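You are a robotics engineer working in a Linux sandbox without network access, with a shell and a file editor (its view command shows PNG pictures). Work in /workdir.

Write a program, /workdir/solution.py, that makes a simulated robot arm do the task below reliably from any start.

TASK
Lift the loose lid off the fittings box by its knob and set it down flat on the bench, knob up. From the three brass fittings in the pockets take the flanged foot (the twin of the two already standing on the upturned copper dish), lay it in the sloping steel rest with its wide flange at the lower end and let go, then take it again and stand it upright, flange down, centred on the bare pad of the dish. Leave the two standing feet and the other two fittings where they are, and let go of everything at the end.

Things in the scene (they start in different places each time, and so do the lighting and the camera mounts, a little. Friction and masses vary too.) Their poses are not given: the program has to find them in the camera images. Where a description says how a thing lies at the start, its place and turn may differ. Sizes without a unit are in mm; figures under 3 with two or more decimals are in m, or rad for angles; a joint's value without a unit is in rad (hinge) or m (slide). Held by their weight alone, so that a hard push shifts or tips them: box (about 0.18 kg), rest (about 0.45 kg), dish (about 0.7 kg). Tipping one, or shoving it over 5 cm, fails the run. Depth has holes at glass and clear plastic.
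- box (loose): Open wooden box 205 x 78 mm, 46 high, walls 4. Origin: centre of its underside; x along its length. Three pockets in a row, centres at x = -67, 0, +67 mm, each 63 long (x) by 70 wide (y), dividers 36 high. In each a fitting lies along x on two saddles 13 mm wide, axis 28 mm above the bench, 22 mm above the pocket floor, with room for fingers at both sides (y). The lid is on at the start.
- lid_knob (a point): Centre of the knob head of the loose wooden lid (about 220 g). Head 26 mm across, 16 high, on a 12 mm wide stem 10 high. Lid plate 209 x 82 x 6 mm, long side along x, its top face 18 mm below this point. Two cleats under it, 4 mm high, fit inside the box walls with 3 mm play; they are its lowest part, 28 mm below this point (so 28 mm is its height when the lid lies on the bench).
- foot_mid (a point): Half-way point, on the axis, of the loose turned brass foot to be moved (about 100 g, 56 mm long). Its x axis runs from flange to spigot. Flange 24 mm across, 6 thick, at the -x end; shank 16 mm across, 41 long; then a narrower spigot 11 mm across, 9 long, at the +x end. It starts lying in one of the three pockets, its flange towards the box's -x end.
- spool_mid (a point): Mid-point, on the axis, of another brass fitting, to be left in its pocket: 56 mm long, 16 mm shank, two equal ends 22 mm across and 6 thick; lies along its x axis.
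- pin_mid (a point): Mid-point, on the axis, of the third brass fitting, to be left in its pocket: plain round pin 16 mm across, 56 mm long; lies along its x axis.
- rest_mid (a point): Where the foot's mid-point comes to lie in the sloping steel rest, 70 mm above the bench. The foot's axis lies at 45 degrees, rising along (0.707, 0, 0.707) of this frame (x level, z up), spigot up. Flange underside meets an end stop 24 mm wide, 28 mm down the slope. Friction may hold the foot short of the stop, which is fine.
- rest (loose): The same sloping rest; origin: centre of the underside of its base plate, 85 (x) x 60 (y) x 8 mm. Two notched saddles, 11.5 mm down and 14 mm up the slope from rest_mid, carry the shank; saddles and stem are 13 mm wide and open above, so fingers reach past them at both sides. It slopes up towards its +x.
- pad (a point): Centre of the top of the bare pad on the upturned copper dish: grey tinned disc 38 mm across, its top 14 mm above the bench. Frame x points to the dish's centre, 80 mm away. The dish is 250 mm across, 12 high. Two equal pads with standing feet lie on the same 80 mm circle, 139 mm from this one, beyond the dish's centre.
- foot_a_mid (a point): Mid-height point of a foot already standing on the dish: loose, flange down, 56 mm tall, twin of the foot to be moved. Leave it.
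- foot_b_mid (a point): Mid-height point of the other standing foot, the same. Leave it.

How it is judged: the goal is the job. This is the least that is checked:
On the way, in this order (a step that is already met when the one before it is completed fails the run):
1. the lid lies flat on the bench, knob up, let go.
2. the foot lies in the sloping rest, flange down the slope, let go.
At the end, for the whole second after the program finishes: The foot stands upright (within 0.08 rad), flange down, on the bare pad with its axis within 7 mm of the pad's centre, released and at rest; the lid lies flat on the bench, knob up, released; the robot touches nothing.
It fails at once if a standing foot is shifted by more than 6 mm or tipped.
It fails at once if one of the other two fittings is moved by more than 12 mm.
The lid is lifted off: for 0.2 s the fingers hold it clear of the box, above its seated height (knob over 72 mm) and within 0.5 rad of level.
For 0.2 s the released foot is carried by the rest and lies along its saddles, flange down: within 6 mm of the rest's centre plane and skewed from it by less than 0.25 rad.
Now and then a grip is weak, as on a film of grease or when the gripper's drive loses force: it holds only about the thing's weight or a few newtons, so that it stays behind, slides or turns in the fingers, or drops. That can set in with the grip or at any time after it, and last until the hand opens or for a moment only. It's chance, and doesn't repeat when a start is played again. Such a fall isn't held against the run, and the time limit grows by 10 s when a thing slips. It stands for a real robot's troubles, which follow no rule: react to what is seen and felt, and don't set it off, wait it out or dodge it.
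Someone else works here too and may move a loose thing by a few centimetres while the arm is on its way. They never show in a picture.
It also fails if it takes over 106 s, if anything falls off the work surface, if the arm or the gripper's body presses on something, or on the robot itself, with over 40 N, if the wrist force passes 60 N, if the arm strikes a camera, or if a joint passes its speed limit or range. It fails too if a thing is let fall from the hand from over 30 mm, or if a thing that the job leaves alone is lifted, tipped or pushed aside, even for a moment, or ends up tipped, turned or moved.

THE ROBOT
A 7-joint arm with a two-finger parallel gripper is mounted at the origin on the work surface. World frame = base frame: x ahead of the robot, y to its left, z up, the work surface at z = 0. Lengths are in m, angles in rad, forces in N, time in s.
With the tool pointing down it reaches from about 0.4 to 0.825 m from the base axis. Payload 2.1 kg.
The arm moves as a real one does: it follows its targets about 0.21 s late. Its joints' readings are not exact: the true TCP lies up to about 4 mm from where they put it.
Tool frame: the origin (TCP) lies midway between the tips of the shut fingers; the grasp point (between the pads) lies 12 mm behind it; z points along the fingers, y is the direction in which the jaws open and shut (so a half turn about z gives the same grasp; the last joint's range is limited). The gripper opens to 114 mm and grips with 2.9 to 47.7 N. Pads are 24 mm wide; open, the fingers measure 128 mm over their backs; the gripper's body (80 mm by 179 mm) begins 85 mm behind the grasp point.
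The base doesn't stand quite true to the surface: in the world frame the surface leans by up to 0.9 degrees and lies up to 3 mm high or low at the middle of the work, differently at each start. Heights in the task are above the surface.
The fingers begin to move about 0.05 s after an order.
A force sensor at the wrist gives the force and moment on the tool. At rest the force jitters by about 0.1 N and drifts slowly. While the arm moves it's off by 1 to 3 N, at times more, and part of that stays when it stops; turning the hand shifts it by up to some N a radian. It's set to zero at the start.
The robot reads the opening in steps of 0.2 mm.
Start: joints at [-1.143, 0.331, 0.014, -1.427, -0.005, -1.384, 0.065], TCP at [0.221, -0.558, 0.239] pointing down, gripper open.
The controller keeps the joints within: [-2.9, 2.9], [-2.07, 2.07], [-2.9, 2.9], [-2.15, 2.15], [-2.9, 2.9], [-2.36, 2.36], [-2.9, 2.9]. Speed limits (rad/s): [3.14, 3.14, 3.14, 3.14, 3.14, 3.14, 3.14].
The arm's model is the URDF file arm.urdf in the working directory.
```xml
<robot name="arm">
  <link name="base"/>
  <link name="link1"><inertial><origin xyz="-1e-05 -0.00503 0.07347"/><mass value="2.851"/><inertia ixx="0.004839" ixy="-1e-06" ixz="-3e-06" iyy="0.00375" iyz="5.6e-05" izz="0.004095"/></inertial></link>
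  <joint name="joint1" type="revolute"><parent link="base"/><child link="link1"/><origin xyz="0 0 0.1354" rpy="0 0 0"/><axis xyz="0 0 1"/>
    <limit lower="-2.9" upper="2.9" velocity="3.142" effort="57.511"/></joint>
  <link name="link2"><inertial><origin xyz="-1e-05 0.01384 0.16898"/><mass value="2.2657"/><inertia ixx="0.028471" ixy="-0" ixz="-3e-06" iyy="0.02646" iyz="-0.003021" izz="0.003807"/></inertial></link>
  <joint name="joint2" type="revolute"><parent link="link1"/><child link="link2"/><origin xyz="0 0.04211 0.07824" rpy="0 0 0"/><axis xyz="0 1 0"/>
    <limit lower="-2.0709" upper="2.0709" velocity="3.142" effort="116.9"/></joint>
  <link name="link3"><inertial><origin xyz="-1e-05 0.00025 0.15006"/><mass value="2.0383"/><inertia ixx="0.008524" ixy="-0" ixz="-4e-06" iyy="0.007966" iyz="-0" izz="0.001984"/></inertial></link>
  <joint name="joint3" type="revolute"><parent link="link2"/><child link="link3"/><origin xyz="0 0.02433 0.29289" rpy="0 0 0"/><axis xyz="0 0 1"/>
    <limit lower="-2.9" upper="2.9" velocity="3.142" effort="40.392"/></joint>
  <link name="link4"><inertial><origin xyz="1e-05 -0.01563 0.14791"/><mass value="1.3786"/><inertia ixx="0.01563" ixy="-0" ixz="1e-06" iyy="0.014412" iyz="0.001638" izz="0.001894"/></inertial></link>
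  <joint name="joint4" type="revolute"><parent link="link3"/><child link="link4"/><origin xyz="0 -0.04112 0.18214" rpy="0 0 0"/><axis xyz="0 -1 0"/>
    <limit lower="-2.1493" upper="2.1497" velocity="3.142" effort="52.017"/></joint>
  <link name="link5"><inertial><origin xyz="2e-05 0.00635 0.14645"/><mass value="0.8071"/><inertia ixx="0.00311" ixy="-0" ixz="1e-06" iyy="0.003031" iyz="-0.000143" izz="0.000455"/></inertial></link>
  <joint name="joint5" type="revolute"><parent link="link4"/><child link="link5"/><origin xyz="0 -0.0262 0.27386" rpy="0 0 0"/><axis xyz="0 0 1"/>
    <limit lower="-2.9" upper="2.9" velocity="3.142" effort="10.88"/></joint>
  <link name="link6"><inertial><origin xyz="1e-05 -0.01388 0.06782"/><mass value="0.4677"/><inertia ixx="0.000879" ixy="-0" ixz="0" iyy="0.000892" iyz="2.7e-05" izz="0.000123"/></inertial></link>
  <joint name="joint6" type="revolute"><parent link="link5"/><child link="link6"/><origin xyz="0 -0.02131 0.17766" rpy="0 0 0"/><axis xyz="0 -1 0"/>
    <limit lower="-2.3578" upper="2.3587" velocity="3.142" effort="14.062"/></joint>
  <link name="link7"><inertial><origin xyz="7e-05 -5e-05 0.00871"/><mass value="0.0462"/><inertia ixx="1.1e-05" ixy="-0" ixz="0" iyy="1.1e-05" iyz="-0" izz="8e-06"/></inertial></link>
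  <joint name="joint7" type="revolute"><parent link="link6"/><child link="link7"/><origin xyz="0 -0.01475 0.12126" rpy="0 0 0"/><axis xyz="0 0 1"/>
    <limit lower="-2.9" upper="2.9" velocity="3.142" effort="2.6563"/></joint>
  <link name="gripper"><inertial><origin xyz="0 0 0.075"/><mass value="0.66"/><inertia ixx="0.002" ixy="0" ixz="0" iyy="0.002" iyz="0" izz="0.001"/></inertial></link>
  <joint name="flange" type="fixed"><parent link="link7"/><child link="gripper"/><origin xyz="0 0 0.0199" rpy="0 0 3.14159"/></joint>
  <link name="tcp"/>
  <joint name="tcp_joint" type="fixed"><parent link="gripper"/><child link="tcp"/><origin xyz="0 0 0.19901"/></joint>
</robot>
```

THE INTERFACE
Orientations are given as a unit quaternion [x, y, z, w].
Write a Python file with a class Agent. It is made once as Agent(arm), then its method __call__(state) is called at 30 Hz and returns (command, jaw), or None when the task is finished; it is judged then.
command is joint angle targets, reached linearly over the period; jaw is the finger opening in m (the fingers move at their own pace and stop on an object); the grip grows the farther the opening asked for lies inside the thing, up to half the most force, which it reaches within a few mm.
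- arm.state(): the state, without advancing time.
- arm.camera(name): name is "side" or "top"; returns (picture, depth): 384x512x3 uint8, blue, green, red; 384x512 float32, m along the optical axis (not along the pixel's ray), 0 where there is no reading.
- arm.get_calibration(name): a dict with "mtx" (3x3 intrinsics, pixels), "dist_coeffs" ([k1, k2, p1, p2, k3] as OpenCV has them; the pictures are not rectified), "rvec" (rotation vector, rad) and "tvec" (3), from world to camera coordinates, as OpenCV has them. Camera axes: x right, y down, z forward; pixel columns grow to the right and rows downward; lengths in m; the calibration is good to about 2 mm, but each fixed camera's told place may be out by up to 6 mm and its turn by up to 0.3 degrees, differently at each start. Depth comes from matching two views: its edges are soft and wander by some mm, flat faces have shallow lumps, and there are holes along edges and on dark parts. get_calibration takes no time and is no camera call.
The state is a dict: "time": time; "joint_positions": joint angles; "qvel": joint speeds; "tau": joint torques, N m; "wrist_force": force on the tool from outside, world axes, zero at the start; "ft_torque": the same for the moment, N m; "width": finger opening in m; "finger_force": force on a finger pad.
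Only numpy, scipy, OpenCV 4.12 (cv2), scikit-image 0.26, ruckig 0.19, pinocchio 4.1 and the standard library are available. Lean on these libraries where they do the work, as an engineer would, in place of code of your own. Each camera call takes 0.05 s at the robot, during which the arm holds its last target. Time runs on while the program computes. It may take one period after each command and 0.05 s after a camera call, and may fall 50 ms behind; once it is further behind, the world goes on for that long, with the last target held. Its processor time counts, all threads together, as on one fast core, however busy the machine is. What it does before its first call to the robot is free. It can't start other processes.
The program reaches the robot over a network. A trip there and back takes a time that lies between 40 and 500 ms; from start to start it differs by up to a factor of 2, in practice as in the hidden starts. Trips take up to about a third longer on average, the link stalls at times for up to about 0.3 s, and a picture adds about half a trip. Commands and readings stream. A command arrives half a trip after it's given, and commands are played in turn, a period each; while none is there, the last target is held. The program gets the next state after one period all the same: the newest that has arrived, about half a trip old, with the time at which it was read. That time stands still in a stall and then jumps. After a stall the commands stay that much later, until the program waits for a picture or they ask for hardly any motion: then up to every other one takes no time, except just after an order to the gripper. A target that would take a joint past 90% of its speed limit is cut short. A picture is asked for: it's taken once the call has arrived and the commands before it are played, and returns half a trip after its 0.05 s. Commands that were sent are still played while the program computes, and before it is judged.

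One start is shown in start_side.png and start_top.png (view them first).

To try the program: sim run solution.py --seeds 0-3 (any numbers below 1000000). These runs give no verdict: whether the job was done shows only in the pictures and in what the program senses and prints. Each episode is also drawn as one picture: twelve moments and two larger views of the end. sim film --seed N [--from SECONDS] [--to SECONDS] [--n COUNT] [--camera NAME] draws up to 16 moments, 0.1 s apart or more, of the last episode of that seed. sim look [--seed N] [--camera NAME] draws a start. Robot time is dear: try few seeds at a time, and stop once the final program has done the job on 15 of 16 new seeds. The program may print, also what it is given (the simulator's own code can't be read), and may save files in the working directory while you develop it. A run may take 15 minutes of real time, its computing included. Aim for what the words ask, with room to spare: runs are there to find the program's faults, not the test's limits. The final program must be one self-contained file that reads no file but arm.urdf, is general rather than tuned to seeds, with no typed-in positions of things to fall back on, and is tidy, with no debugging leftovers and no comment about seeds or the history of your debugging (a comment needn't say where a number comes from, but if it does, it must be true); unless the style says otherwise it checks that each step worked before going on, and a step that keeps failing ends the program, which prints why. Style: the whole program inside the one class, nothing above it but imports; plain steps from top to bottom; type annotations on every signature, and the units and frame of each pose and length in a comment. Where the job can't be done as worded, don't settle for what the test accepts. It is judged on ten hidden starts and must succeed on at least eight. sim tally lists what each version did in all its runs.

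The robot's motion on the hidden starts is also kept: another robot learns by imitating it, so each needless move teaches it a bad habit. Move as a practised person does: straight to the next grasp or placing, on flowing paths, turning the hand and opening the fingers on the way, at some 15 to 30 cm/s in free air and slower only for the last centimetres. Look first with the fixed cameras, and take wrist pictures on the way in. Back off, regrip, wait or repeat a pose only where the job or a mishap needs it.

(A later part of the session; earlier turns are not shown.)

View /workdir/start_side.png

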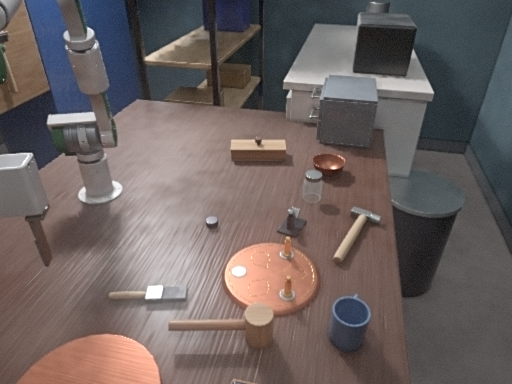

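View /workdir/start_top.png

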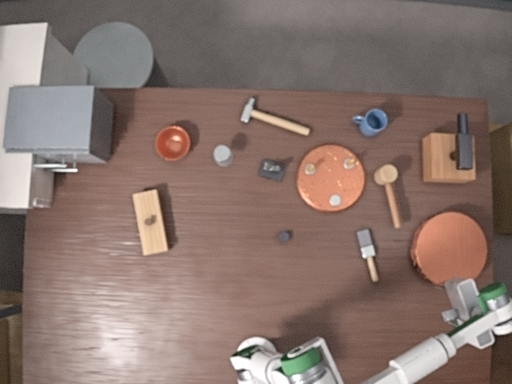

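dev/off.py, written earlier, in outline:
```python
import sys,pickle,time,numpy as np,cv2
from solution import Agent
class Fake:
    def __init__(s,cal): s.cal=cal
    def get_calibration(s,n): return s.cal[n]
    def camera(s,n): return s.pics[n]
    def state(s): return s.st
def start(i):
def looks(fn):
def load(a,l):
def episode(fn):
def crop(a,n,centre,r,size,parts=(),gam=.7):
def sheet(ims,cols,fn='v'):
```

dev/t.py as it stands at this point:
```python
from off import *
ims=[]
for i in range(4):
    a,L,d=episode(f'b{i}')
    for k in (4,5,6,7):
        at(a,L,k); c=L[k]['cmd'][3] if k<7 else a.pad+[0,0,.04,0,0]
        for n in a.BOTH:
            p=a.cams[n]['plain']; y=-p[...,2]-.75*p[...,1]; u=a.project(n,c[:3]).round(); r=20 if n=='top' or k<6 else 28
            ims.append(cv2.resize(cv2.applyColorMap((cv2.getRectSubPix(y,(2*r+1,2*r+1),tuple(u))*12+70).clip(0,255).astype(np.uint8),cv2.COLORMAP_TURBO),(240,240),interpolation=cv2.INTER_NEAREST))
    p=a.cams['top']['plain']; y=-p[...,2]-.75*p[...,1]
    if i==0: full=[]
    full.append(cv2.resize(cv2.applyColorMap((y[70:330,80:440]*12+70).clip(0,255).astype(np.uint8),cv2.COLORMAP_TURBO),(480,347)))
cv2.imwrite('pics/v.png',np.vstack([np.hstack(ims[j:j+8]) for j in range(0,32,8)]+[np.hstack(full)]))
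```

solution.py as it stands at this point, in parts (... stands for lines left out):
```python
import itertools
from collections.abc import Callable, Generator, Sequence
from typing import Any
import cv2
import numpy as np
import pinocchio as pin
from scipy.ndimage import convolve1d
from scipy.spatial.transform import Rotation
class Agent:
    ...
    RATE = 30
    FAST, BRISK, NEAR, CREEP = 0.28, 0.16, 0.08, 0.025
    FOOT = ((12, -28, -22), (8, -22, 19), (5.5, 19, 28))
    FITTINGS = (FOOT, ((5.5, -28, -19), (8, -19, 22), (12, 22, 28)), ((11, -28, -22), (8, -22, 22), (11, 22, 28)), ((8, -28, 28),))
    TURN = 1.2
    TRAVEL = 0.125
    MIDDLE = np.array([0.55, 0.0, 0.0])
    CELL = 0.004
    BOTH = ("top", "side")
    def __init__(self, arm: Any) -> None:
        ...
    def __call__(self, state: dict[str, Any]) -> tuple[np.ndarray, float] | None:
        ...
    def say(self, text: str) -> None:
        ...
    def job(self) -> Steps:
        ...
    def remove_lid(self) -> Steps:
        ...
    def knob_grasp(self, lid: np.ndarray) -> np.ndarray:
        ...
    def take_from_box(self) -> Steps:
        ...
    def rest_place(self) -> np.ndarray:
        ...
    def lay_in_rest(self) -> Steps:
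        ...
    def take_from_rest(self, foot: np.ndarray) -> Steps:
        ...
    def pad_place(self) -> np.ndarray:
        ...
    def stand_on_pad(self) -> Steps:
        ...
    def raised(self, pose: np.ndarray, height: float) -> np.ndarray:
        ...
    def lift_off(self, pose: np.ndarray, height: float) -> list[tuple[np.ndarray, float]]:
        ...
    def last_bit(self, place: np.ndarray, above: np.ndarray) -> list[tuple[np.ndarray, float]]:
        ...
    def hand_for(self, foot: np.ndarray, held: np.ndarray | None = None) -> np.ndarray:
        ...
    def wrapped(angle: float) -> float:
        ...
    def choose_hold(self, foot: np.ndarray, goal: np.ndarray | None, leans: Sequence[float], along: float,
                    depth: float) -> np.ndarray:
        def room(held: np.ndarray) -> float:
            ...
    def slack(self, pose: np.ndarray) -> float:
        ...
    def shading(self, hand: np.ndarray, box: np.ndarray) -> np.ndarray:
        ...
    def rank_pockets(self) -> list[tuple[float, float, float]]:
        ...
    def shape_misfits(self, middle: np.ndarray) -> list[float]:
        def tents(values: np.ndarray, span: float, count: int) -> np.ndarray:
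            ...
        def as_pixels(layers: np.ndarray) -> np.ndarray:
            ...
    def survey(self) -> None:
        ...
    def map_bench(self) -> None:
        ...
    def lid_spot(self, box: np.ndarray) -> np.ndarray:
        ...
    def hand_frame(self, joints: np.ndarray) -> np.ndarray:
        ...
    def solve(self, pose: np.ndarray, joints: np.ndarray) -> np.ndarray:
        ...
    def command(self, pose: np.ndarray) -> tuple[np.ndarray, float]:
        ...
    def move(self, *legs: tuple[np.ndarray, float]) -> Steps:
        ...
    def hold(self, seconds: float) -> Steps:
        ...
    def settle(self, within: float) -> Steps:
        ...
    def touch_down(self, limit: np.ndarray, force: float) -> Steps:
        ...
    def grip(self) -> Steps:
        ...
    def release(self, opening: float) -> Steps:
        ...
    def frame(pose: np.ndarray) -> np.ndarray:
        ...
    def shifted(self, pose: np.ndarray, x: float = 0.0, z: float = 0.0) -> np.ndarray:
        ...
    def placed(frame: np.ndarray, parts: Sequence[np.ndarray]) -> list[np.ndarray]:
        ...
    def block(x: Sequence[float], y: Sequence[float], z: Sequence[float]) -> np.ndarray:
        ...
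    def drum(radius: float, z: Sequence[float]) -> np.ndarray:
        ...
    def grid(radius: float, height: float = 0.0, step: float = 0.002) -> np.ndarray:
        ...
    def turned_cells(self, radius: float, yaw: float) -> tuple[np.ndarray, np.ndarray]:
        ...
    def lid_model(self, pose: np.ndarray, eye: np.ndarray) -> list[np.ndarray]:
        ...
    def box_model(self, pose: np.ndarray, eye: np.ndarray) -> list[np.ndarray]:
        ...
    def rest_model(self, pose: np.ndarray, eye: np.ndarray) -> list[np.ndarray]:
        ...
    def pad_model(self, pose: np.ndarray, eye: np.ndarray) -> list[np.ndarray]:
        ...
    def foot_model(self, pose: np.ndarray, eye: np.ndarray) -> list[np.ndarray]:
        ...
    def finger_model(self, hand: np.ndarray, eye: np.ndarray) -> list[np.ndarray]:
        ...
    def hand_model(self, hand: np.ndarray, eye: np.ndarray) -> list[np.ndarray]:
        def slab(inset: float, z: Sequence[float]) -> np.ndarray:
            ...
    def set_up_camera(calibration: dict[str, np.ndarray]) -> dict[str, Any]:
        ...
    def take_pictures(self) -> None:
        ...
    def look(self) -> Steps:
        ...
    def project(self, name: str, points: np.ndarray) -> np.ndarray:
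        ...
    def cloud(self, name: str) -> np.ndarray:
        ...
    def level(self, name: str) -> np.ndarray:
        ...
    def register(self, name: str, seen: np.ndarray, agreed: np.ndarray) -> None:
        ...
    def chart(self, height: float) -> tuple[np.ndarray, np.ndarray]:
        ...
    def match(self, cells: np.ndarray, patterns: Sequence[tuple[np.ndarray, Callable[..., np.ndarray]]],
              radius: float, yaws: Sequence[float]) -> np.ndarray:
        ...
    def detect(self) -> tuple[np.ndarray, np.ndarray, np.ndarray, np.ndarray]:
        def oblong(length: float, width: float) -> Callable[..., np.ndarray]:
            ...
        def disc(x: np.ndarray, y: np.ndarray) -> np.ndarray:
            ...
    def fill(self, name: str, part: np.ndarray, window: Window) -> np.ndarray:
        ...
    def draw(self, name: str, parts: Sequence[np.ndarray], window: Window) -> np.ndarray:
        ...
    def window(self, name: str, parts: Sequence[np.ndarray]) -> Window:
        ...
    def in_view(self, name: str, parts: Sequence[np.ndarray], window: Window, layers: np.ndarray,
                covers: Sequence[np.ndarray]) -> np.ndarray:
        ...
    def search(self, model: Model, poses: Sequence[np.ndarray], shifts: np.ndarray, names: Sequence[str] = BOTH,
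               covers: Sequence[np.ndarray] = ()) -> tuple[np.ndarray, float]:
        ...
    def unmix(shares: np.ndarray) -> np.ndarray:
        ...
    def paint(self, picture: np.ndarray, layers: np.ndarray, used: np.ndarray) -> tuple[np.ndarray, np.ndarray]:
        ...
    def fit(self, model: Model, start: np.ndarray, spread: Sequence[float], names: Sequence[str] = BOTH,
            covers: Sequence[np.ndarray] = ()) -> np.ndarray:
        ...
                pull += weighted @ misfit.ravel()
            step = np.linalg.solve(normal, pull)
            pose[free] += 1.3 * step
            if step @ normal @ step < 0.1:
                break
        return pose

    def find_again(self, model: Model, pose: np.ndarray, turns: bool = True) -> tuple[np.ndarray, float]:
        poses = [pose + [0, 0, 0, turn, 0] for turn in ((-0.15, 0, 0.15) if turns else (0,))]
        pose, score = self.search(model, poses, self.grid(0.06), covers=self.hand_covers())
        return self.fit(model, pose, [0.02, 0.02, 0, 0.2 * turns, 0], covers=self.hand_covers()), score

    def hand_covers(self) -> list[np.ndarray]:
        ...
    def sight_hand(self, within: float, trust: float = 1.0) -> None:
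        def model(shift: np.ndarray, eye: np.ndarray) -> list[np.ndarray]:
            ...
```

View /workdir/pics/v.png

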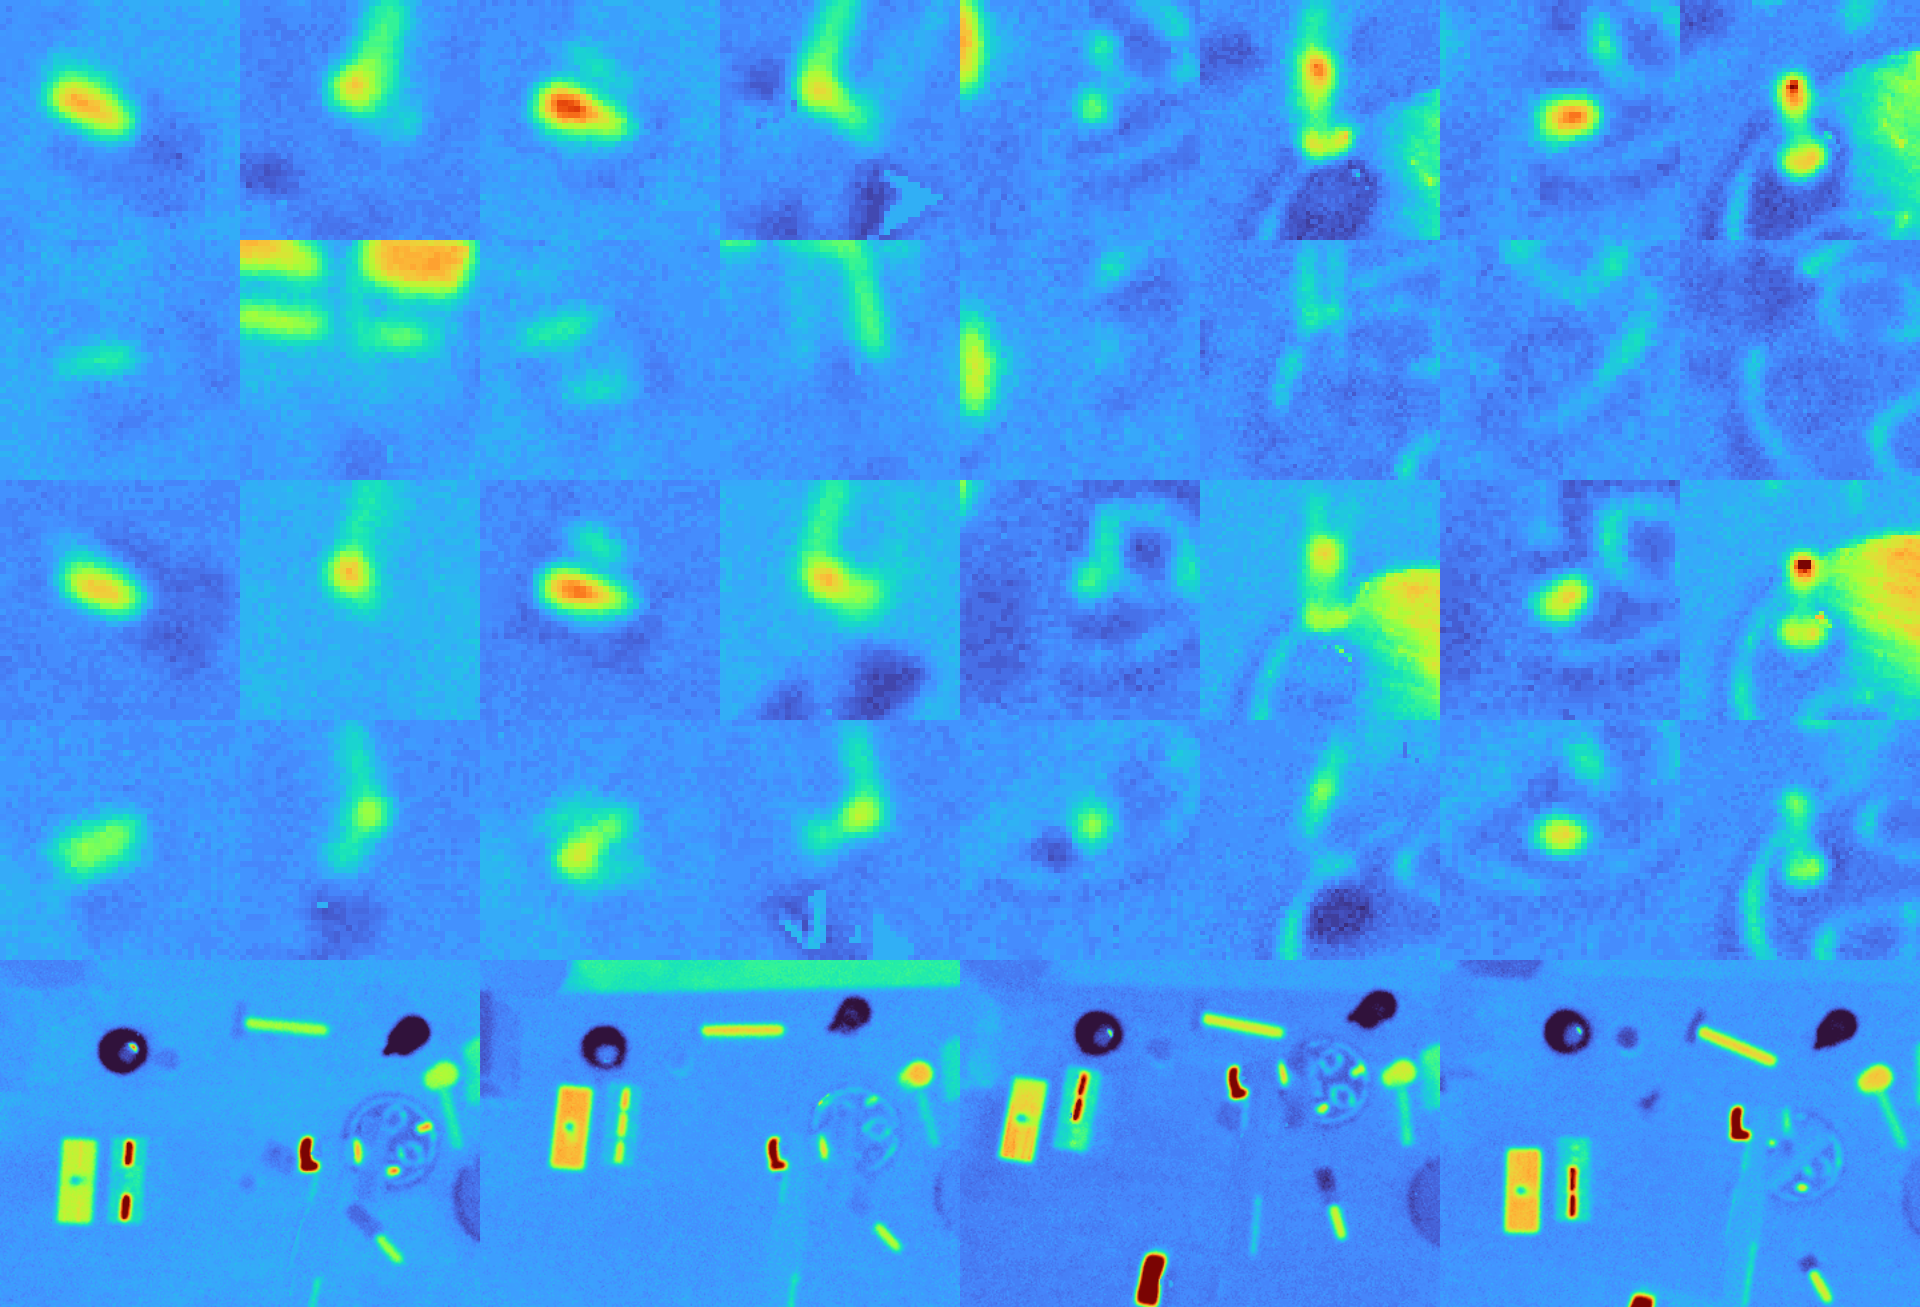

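```bash
cd /workdir; export OMP_NUM_THREADS=1; python - <<'E'
t=open('solution.py').read()
t=t.replace("    def find_again(",'''    def misfits(self, model: Model, poses: Sequence[np.ndarray], covers: Sequence[np.ndarray] = ()) -> np.ndarray:
        costs = np.zeros(len(poses))
        for name, cam in self.cams.items():
            eye = cam["pose"][:3, 3]
            reach = [np.vstack([part for pose in poses for part in self.foot_model(pose, eye)])]
            window = self.window(name, reach)
            used = self.in_view(name, reach, window, self.draw(name, reach, window), covers)
            if used.sum() > 30:
                for index, pose in enumerate(poses):
                    misfit = self.paint(cam["colour"][window], self.draw(name, model(pose, eye), window), used)[1]
                    costs[index] += used.sum() * np.linalg.slogdet(misfit.T @ misfit / len(misfit) + np.eye(3))[1]
        return costs

    def find_again(''')
open('solution.py','w').write(t)
E
cat > dev/t.py <<'E'
from off import *
ims=[]
for i in (0,2,3):
    a,L,d=episode(f'b{i}'); rest=None
    for k,kb in ((4,5),(6,7)):
        at(a,L,k,kb); H=a.hand_frame(a.state['joint_positions']); hp=np.r_[H[:3,3],L[k]['cmd'][3][3:]]
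        if k==4: a.rest,_=a.find_again(a.rest_model,a.rest); held=a.shifted(np.array([0,0,.006,0,-.17]),x=.002); behind=lambda e:a.rest_model(a.rest,e)[0:1]+a.rest_model(a.rest,e)[4:5]
        else:
            held=np.array([0,0,.012,0,-1.13]); dish=np.r_[a.dish[:2],0,0,0]; behind=lambda e:a.pad_model(a.pad,e)+a.placed(a.frame(dish),[a.drum(123,(0,12))])
        f0=a.shifted(hp,held[0],held[2])+[0,0,0,0,held[4]]; cov=a.hand_covers()[2:]
        def m(p,e):
            near,far=a.finger_model(H,e); return [near]+a.foot_model(p,e)+[far]+behind(e)
        def inhand(p): return np.r_[a.shifted(hp,p[0],p[2])[:4],hp[4]+p[4]]
        mh=lambda p,e:m(inhand(p),e)
        t=time.process_time(); f=a.fit(mh,held,[.005,0,.005,0,.15],covers=cov); print(i,k,'fit',(f-held)[[0,2,4]]*[1000,1000,57.3],round(time.process_time()-t,3))
        C=[held+[dx,0,dz,0,dp] for dx in(-.008,-.004,0,.004,.008) for dz in (-.018,-.012,-.006,0,.006,.012,.018) for dp in(-.6,-.3,0,.3,.6)]
        t=time.process_time(); c=a.misfits(m,[inhand(p) for p in C],cov); o=np.argsort(c)[:5]; print('   ',[(((C[j]-held)[[0,2,4]]*[1000,1000,1]).round(1).tolist(),round(c[j]-c[len(C)//2])) for j in o],round(time.process_time()-t,3))
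        ims+=[crop(a,n,f0,20,330,x) for n in a.BOTH for x in((),a.foot_model(inhand(f),eye(a,n)))]
        if k==4:
            at(a,L,5); H=a.hand_frame(a.state['joint_positions']); cov=a.hand_covers()[2:]; f0=a.rest+[0,0,.07,0,-np.pi/4]
            f=a.fit(m,f0,[.005,.005,.005,.2,.2],covers=cov); print(i,5,(f-f0)[:3]@a.frame(f0)[:3,:3]*1000,(f-f0)[3:]*57.3)
        else:
            at(a,L,7); H=a.hand_frame(a.state['joint_positions']); cov=a.hand_covers()[2:]; f0=a.pad+[0,0,.042,0,-np.pi/2]
            f=a.fit(m,f0,[.005,.005,0,0,0],covers=cov); print(i,7,(f-f0)[:3]*1000)
        ims+=[crop(a,n,f0,20,330,a.foot_model(f,eye(a,n))) for n in a.BOTH]
sheet(ims,6)
E
python dev/t.py
```

View /workdir/pics/v.png

```text
0 4 fit [  2.017   2.211 -12.74 ] 0.094
    [([4.0, 0.0, -0.3], -611), ([0.0, 0.0, -0.3], -458), ([-4.0, -12.0, -0.3], -430), ([-8.0, -18.0, -0.3], -403), ([8.0, 6.0, -0.3], -390)] 0.531
0 5 [-4.22  -1.587  1.078] [-1.995 -5.194]
0 6 fit [ 2.643 -2.119 -2.225] 0.114
    [([4.0, 0.0, 0.0], -177), ([4.0, -6.0, -0.3], -46), ([0.0, -6.0, 0.0], -25), ([0.0, 0.0, 0.0], 0), ([8.0, 0.0, 0.0], 10)] 0.514
0 7 [ 0.101 -5.605  0.   ]
2 4 fit [-1.607  1.79  -2.199] 0.032
    [([-4.0, 0.0, 0.0], -69), ([-8.0, 0.0, 0.0], -54), ([0.0, 6.0, 0.0], -27), ([-4.0, 6.0, 0.0], -20), ([-4.0, 12.0, -0.3], -5)] 0.496
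2 5 [-4.18  -0.893  1.889] [-2.632 -5.272]
2 6 fit [-0.882 -0.807 -1.13 ] 0.083
    [([-4.0, -6.0, -0.3], -92), ([4.0, 0.0, 0.0], -21), ([-8.0, -6.0, -0.3], -17), ([4.0, -6.0, 0.0], -15), ([0.0, 0.0, 0.0], 0)] 0.474
2 7 [ 0.902 -1.253  0.   ]
3 4 fit [-2.403 -2.382 -6.72 ] 0.085
    [([0.0, 0.0, 0.0], 0), ([4.0, 0.0, 0.0], 9), ([-8.0, -12.0, 0.3], 17), ([-8.0, -6.0, 0.0], 25), ([-4.0, -12.0, 0.3], 29)] 0.499
3 5 [-4.745  3.307 -2.037] [ -4.196 -14.607]
3 6 fit [ 1.853  1.919 -1.568] 0.05
    [([-4.0, 0.0, -0.3], -22), ([4.0, 0.0, 0.0], -18), ([-4.0, 6.0, -0.3], -5), ([0.0, 0.0, 0.0], 0), ([0.0, -6.0, 0.0], 23)] 0.566
3 7 [ 1.294 -3.366  0.   ]
```

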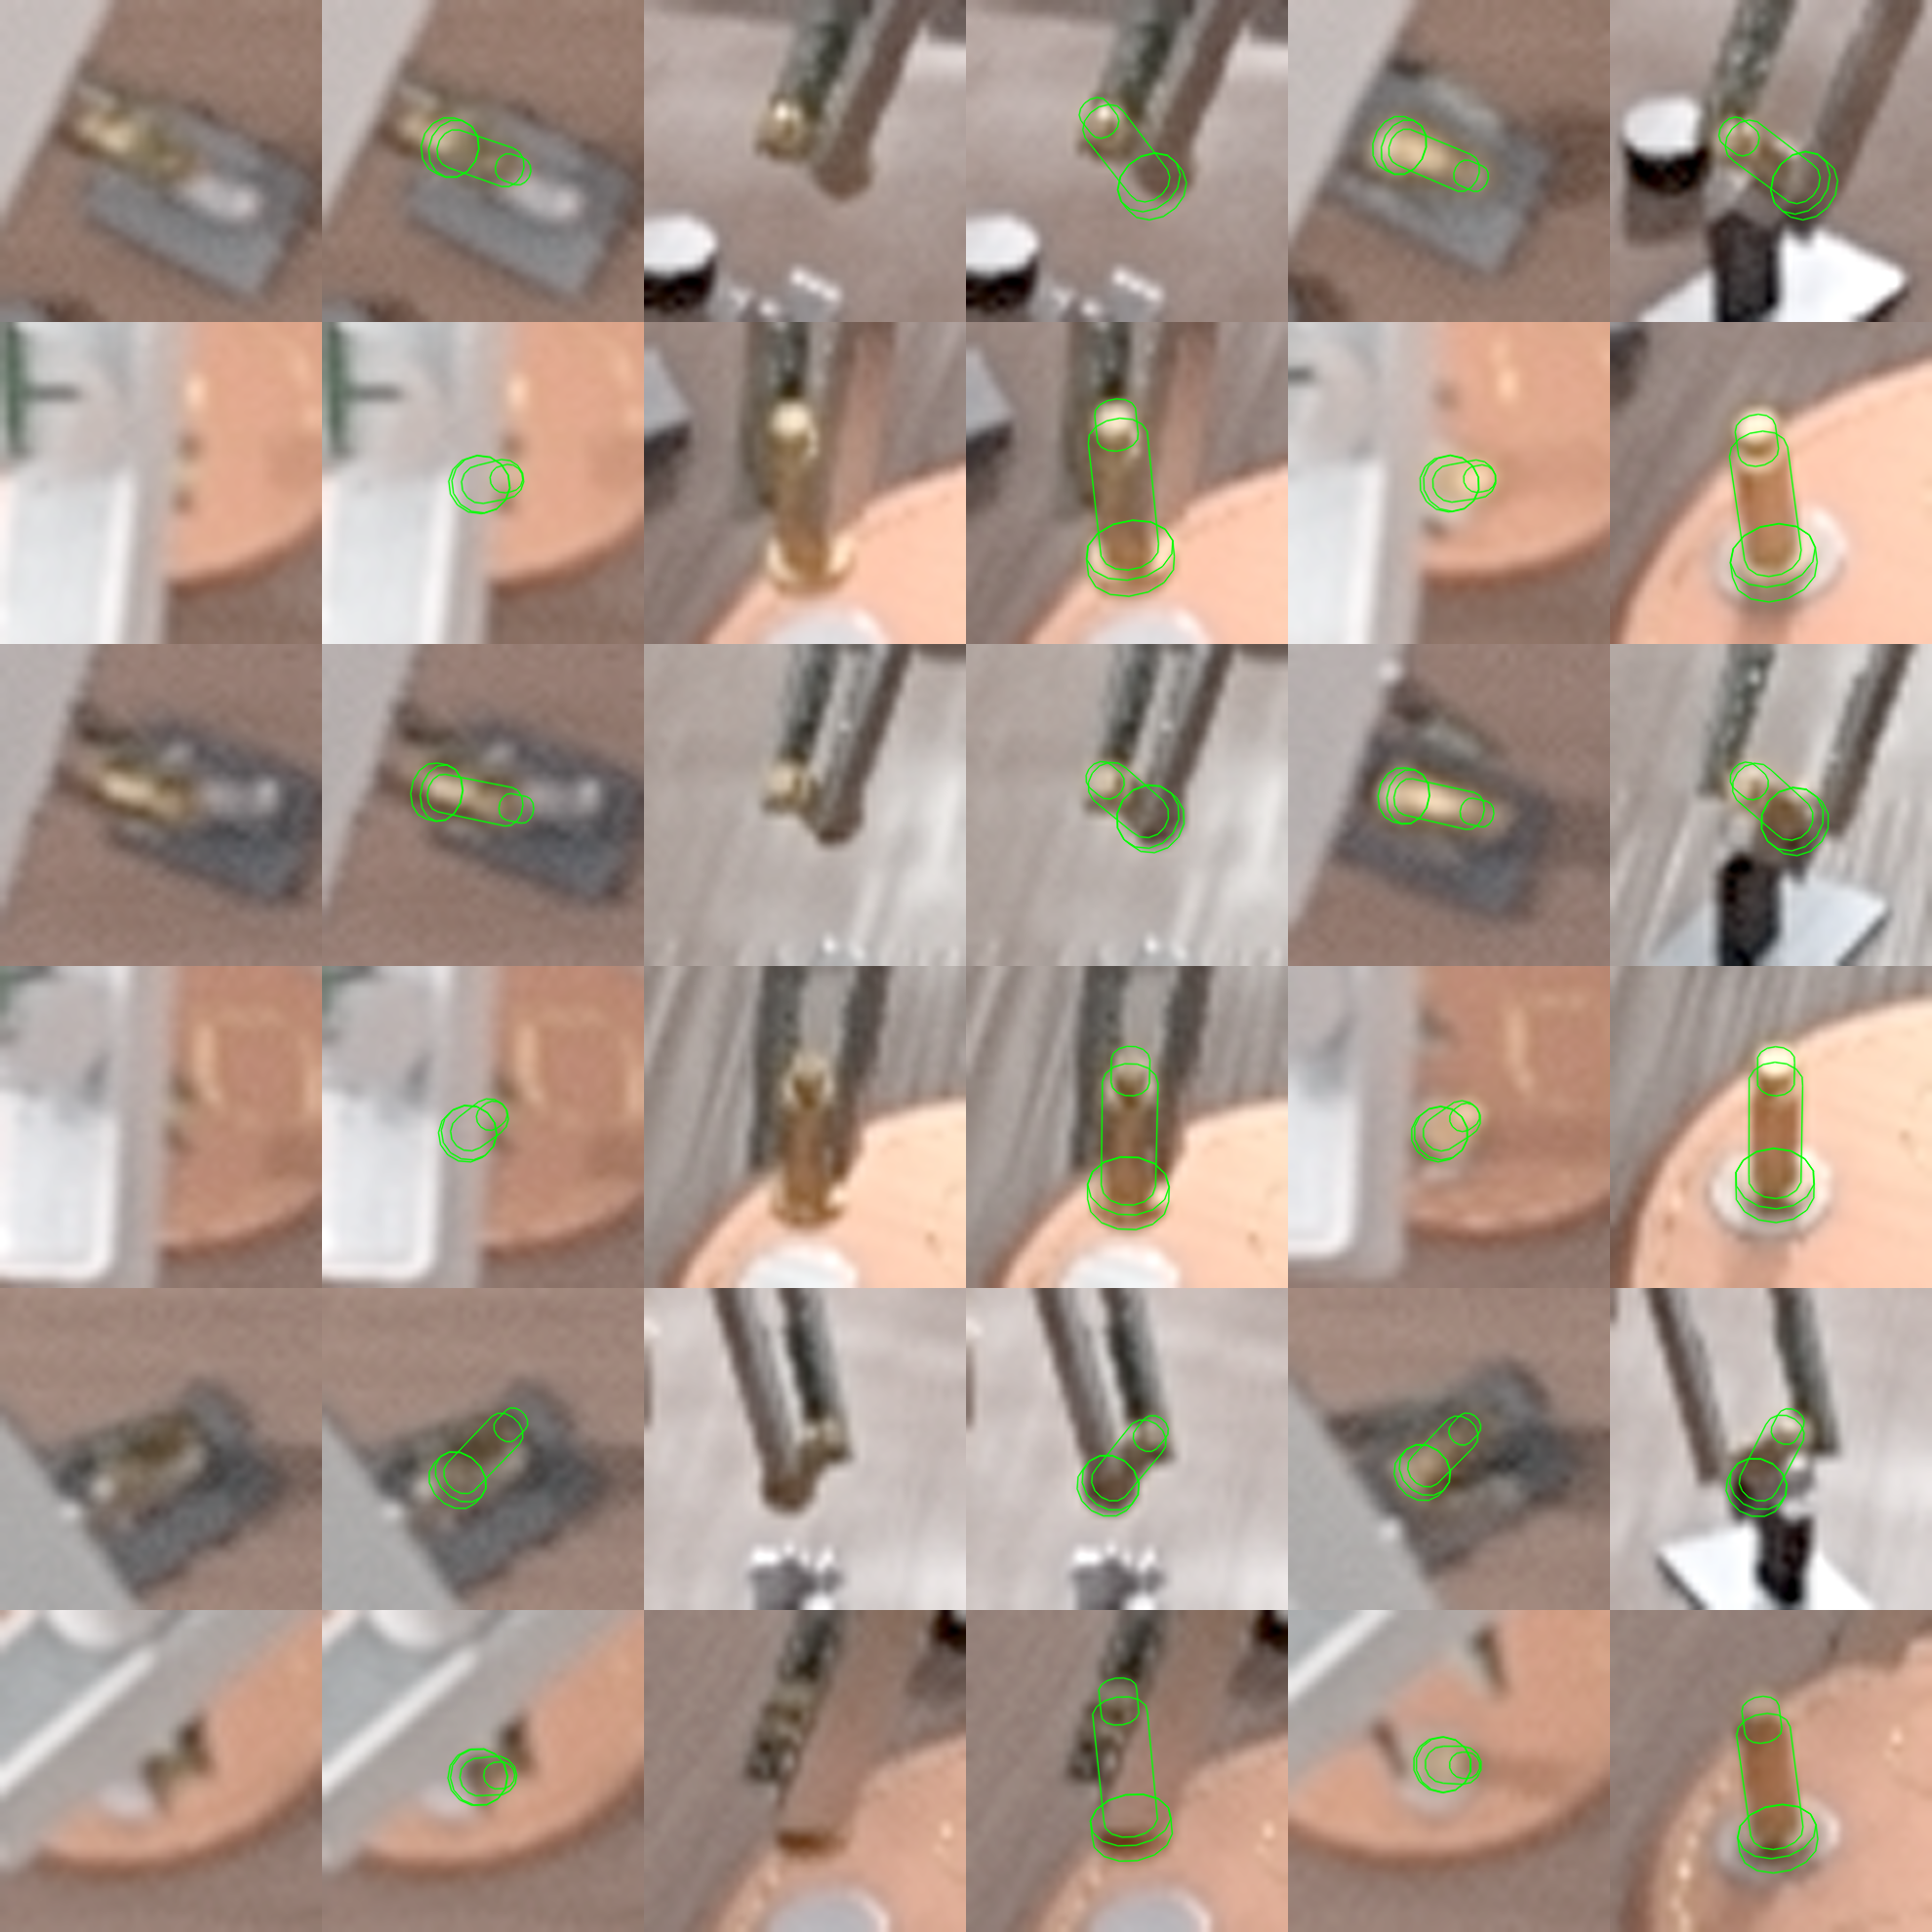

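```bash
cd /workdir; export OMP_NUM_THREADS=1; cat > dev/t.py <<'E'
from off import *
S=[]
for i in range(20):
    a=start(i); a.survey(); dm=lambda p,e:a.placed(a.frame(p),[a.drum(123,(12,))])
    c=a.dish[:2]@[1,1j]; pads=[]
    # the three pads form an equilateral triangle: refine from the rim
    an=np.exp(2j*np.pi*np.arange(40)/40)*.125; ring=np.vstack([np.c_[an.real,an.imag,0*an.real+z] for z in(.002,.01)])
    d=a.fit(lambda p,e:[ring+p[:3]],a.dish,[.01,.01,0,0,0]); c=d[:2]@[1,1j]; p=a.pad[:2]@[1,1j]; c=p+(c-p)/abs(c-p)*.08
    S.append((a,[c+(p-c)*np.exp(s*2j*np.pi/3) for s in(-1,1)]))
def model(v):
    def m(a,p,e):
        fl,sh,sp=(a.drum(r,en)[:,::-1] for r,*en in a.FOOT)
        return a.placed(a.frame(p),{0:[sp,sh,fl[14:],fl],1:[sp[14:],sp,sh[14:],sh,fl[14:],fl],2:[sp[14:],sp,sh,fl[14:],fl],3:[sp,sh,fl],4:[sp[14:],np.vstack([sp,sh]),fl[14:],fl]}[v])
    return m
for v in range(5):
  for names in (('top',),('side',),('top','side')):
    E=[]
    for a,ps in S:
        for p in ps:
            pad=np.array([p.real,p.imag,0,0,0]); f0=pad+[0,0,.042,0,-np.pi/2]
            f=a.fit(lambda q,e:model(v)(a,q,e)+a.pad_model(pad,e),f0+[.002,-.002,0,0,0],[.006,.006,0,0,0],names); E.append((f-f0)[:2]*1000)
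    print(v,names,np.mean(E,0).round(1),np.std(E,0).round(1),abs(np.array(E)).max(0).round(1))
E
python dev/t.py
```

```text
0 ('top',) [ 1.7 -3.2] [2.7 3.3] [9.3 9.6]
0 ('side',) [ 0.1 -2.5] [3.2 3.7] [10.2 11.9]
0 ('top', 'side') [ 0.2 -2.5] [3.1 3.8] [10.3 10.9]
1 ('top',) [ 1.6 -3.2] [2.6 3.3] [9.5 9.3]
1 ('side',) [ 0.  -2.3] [3.2 3.2] [10.6  9.3]
1 ('top', 'side') [ 0.1 -2.2] [3.1 3.7] [10.5  9.3]
2 ('top',) [ 1.7 -3.5] [2.6 3.2] [9.2 9.3]
2 ('side',) [ 0.1 -2.4] [3.2 3.1] [10.5  9.9]
2 ('top', 'side') [ 0.1 -2.1] [3.1 3.7] [10.4  9.5]
3 ('top',) [ 1.3 -3.4] [3.1 3.1] [9.2 9.6]
3 ('side',) [ 0.2 -2.7] [3.2 3.7] [10.2 12.9]
3 ('top', 'side') [ 0.3 -3. ] [3.1 4. ] [10.2 12.4]
4 ('top',) [ 1.7 -3.3] [2.7 3.4] [9.4 9.4]
4 ('side',) [ 0.1 -2.9] [3.2 3.5] [10.6 13.2]
4 ('top', 'side') [ 0.2 -2.5] [3.1 4. ] [10.6 11.5]
```

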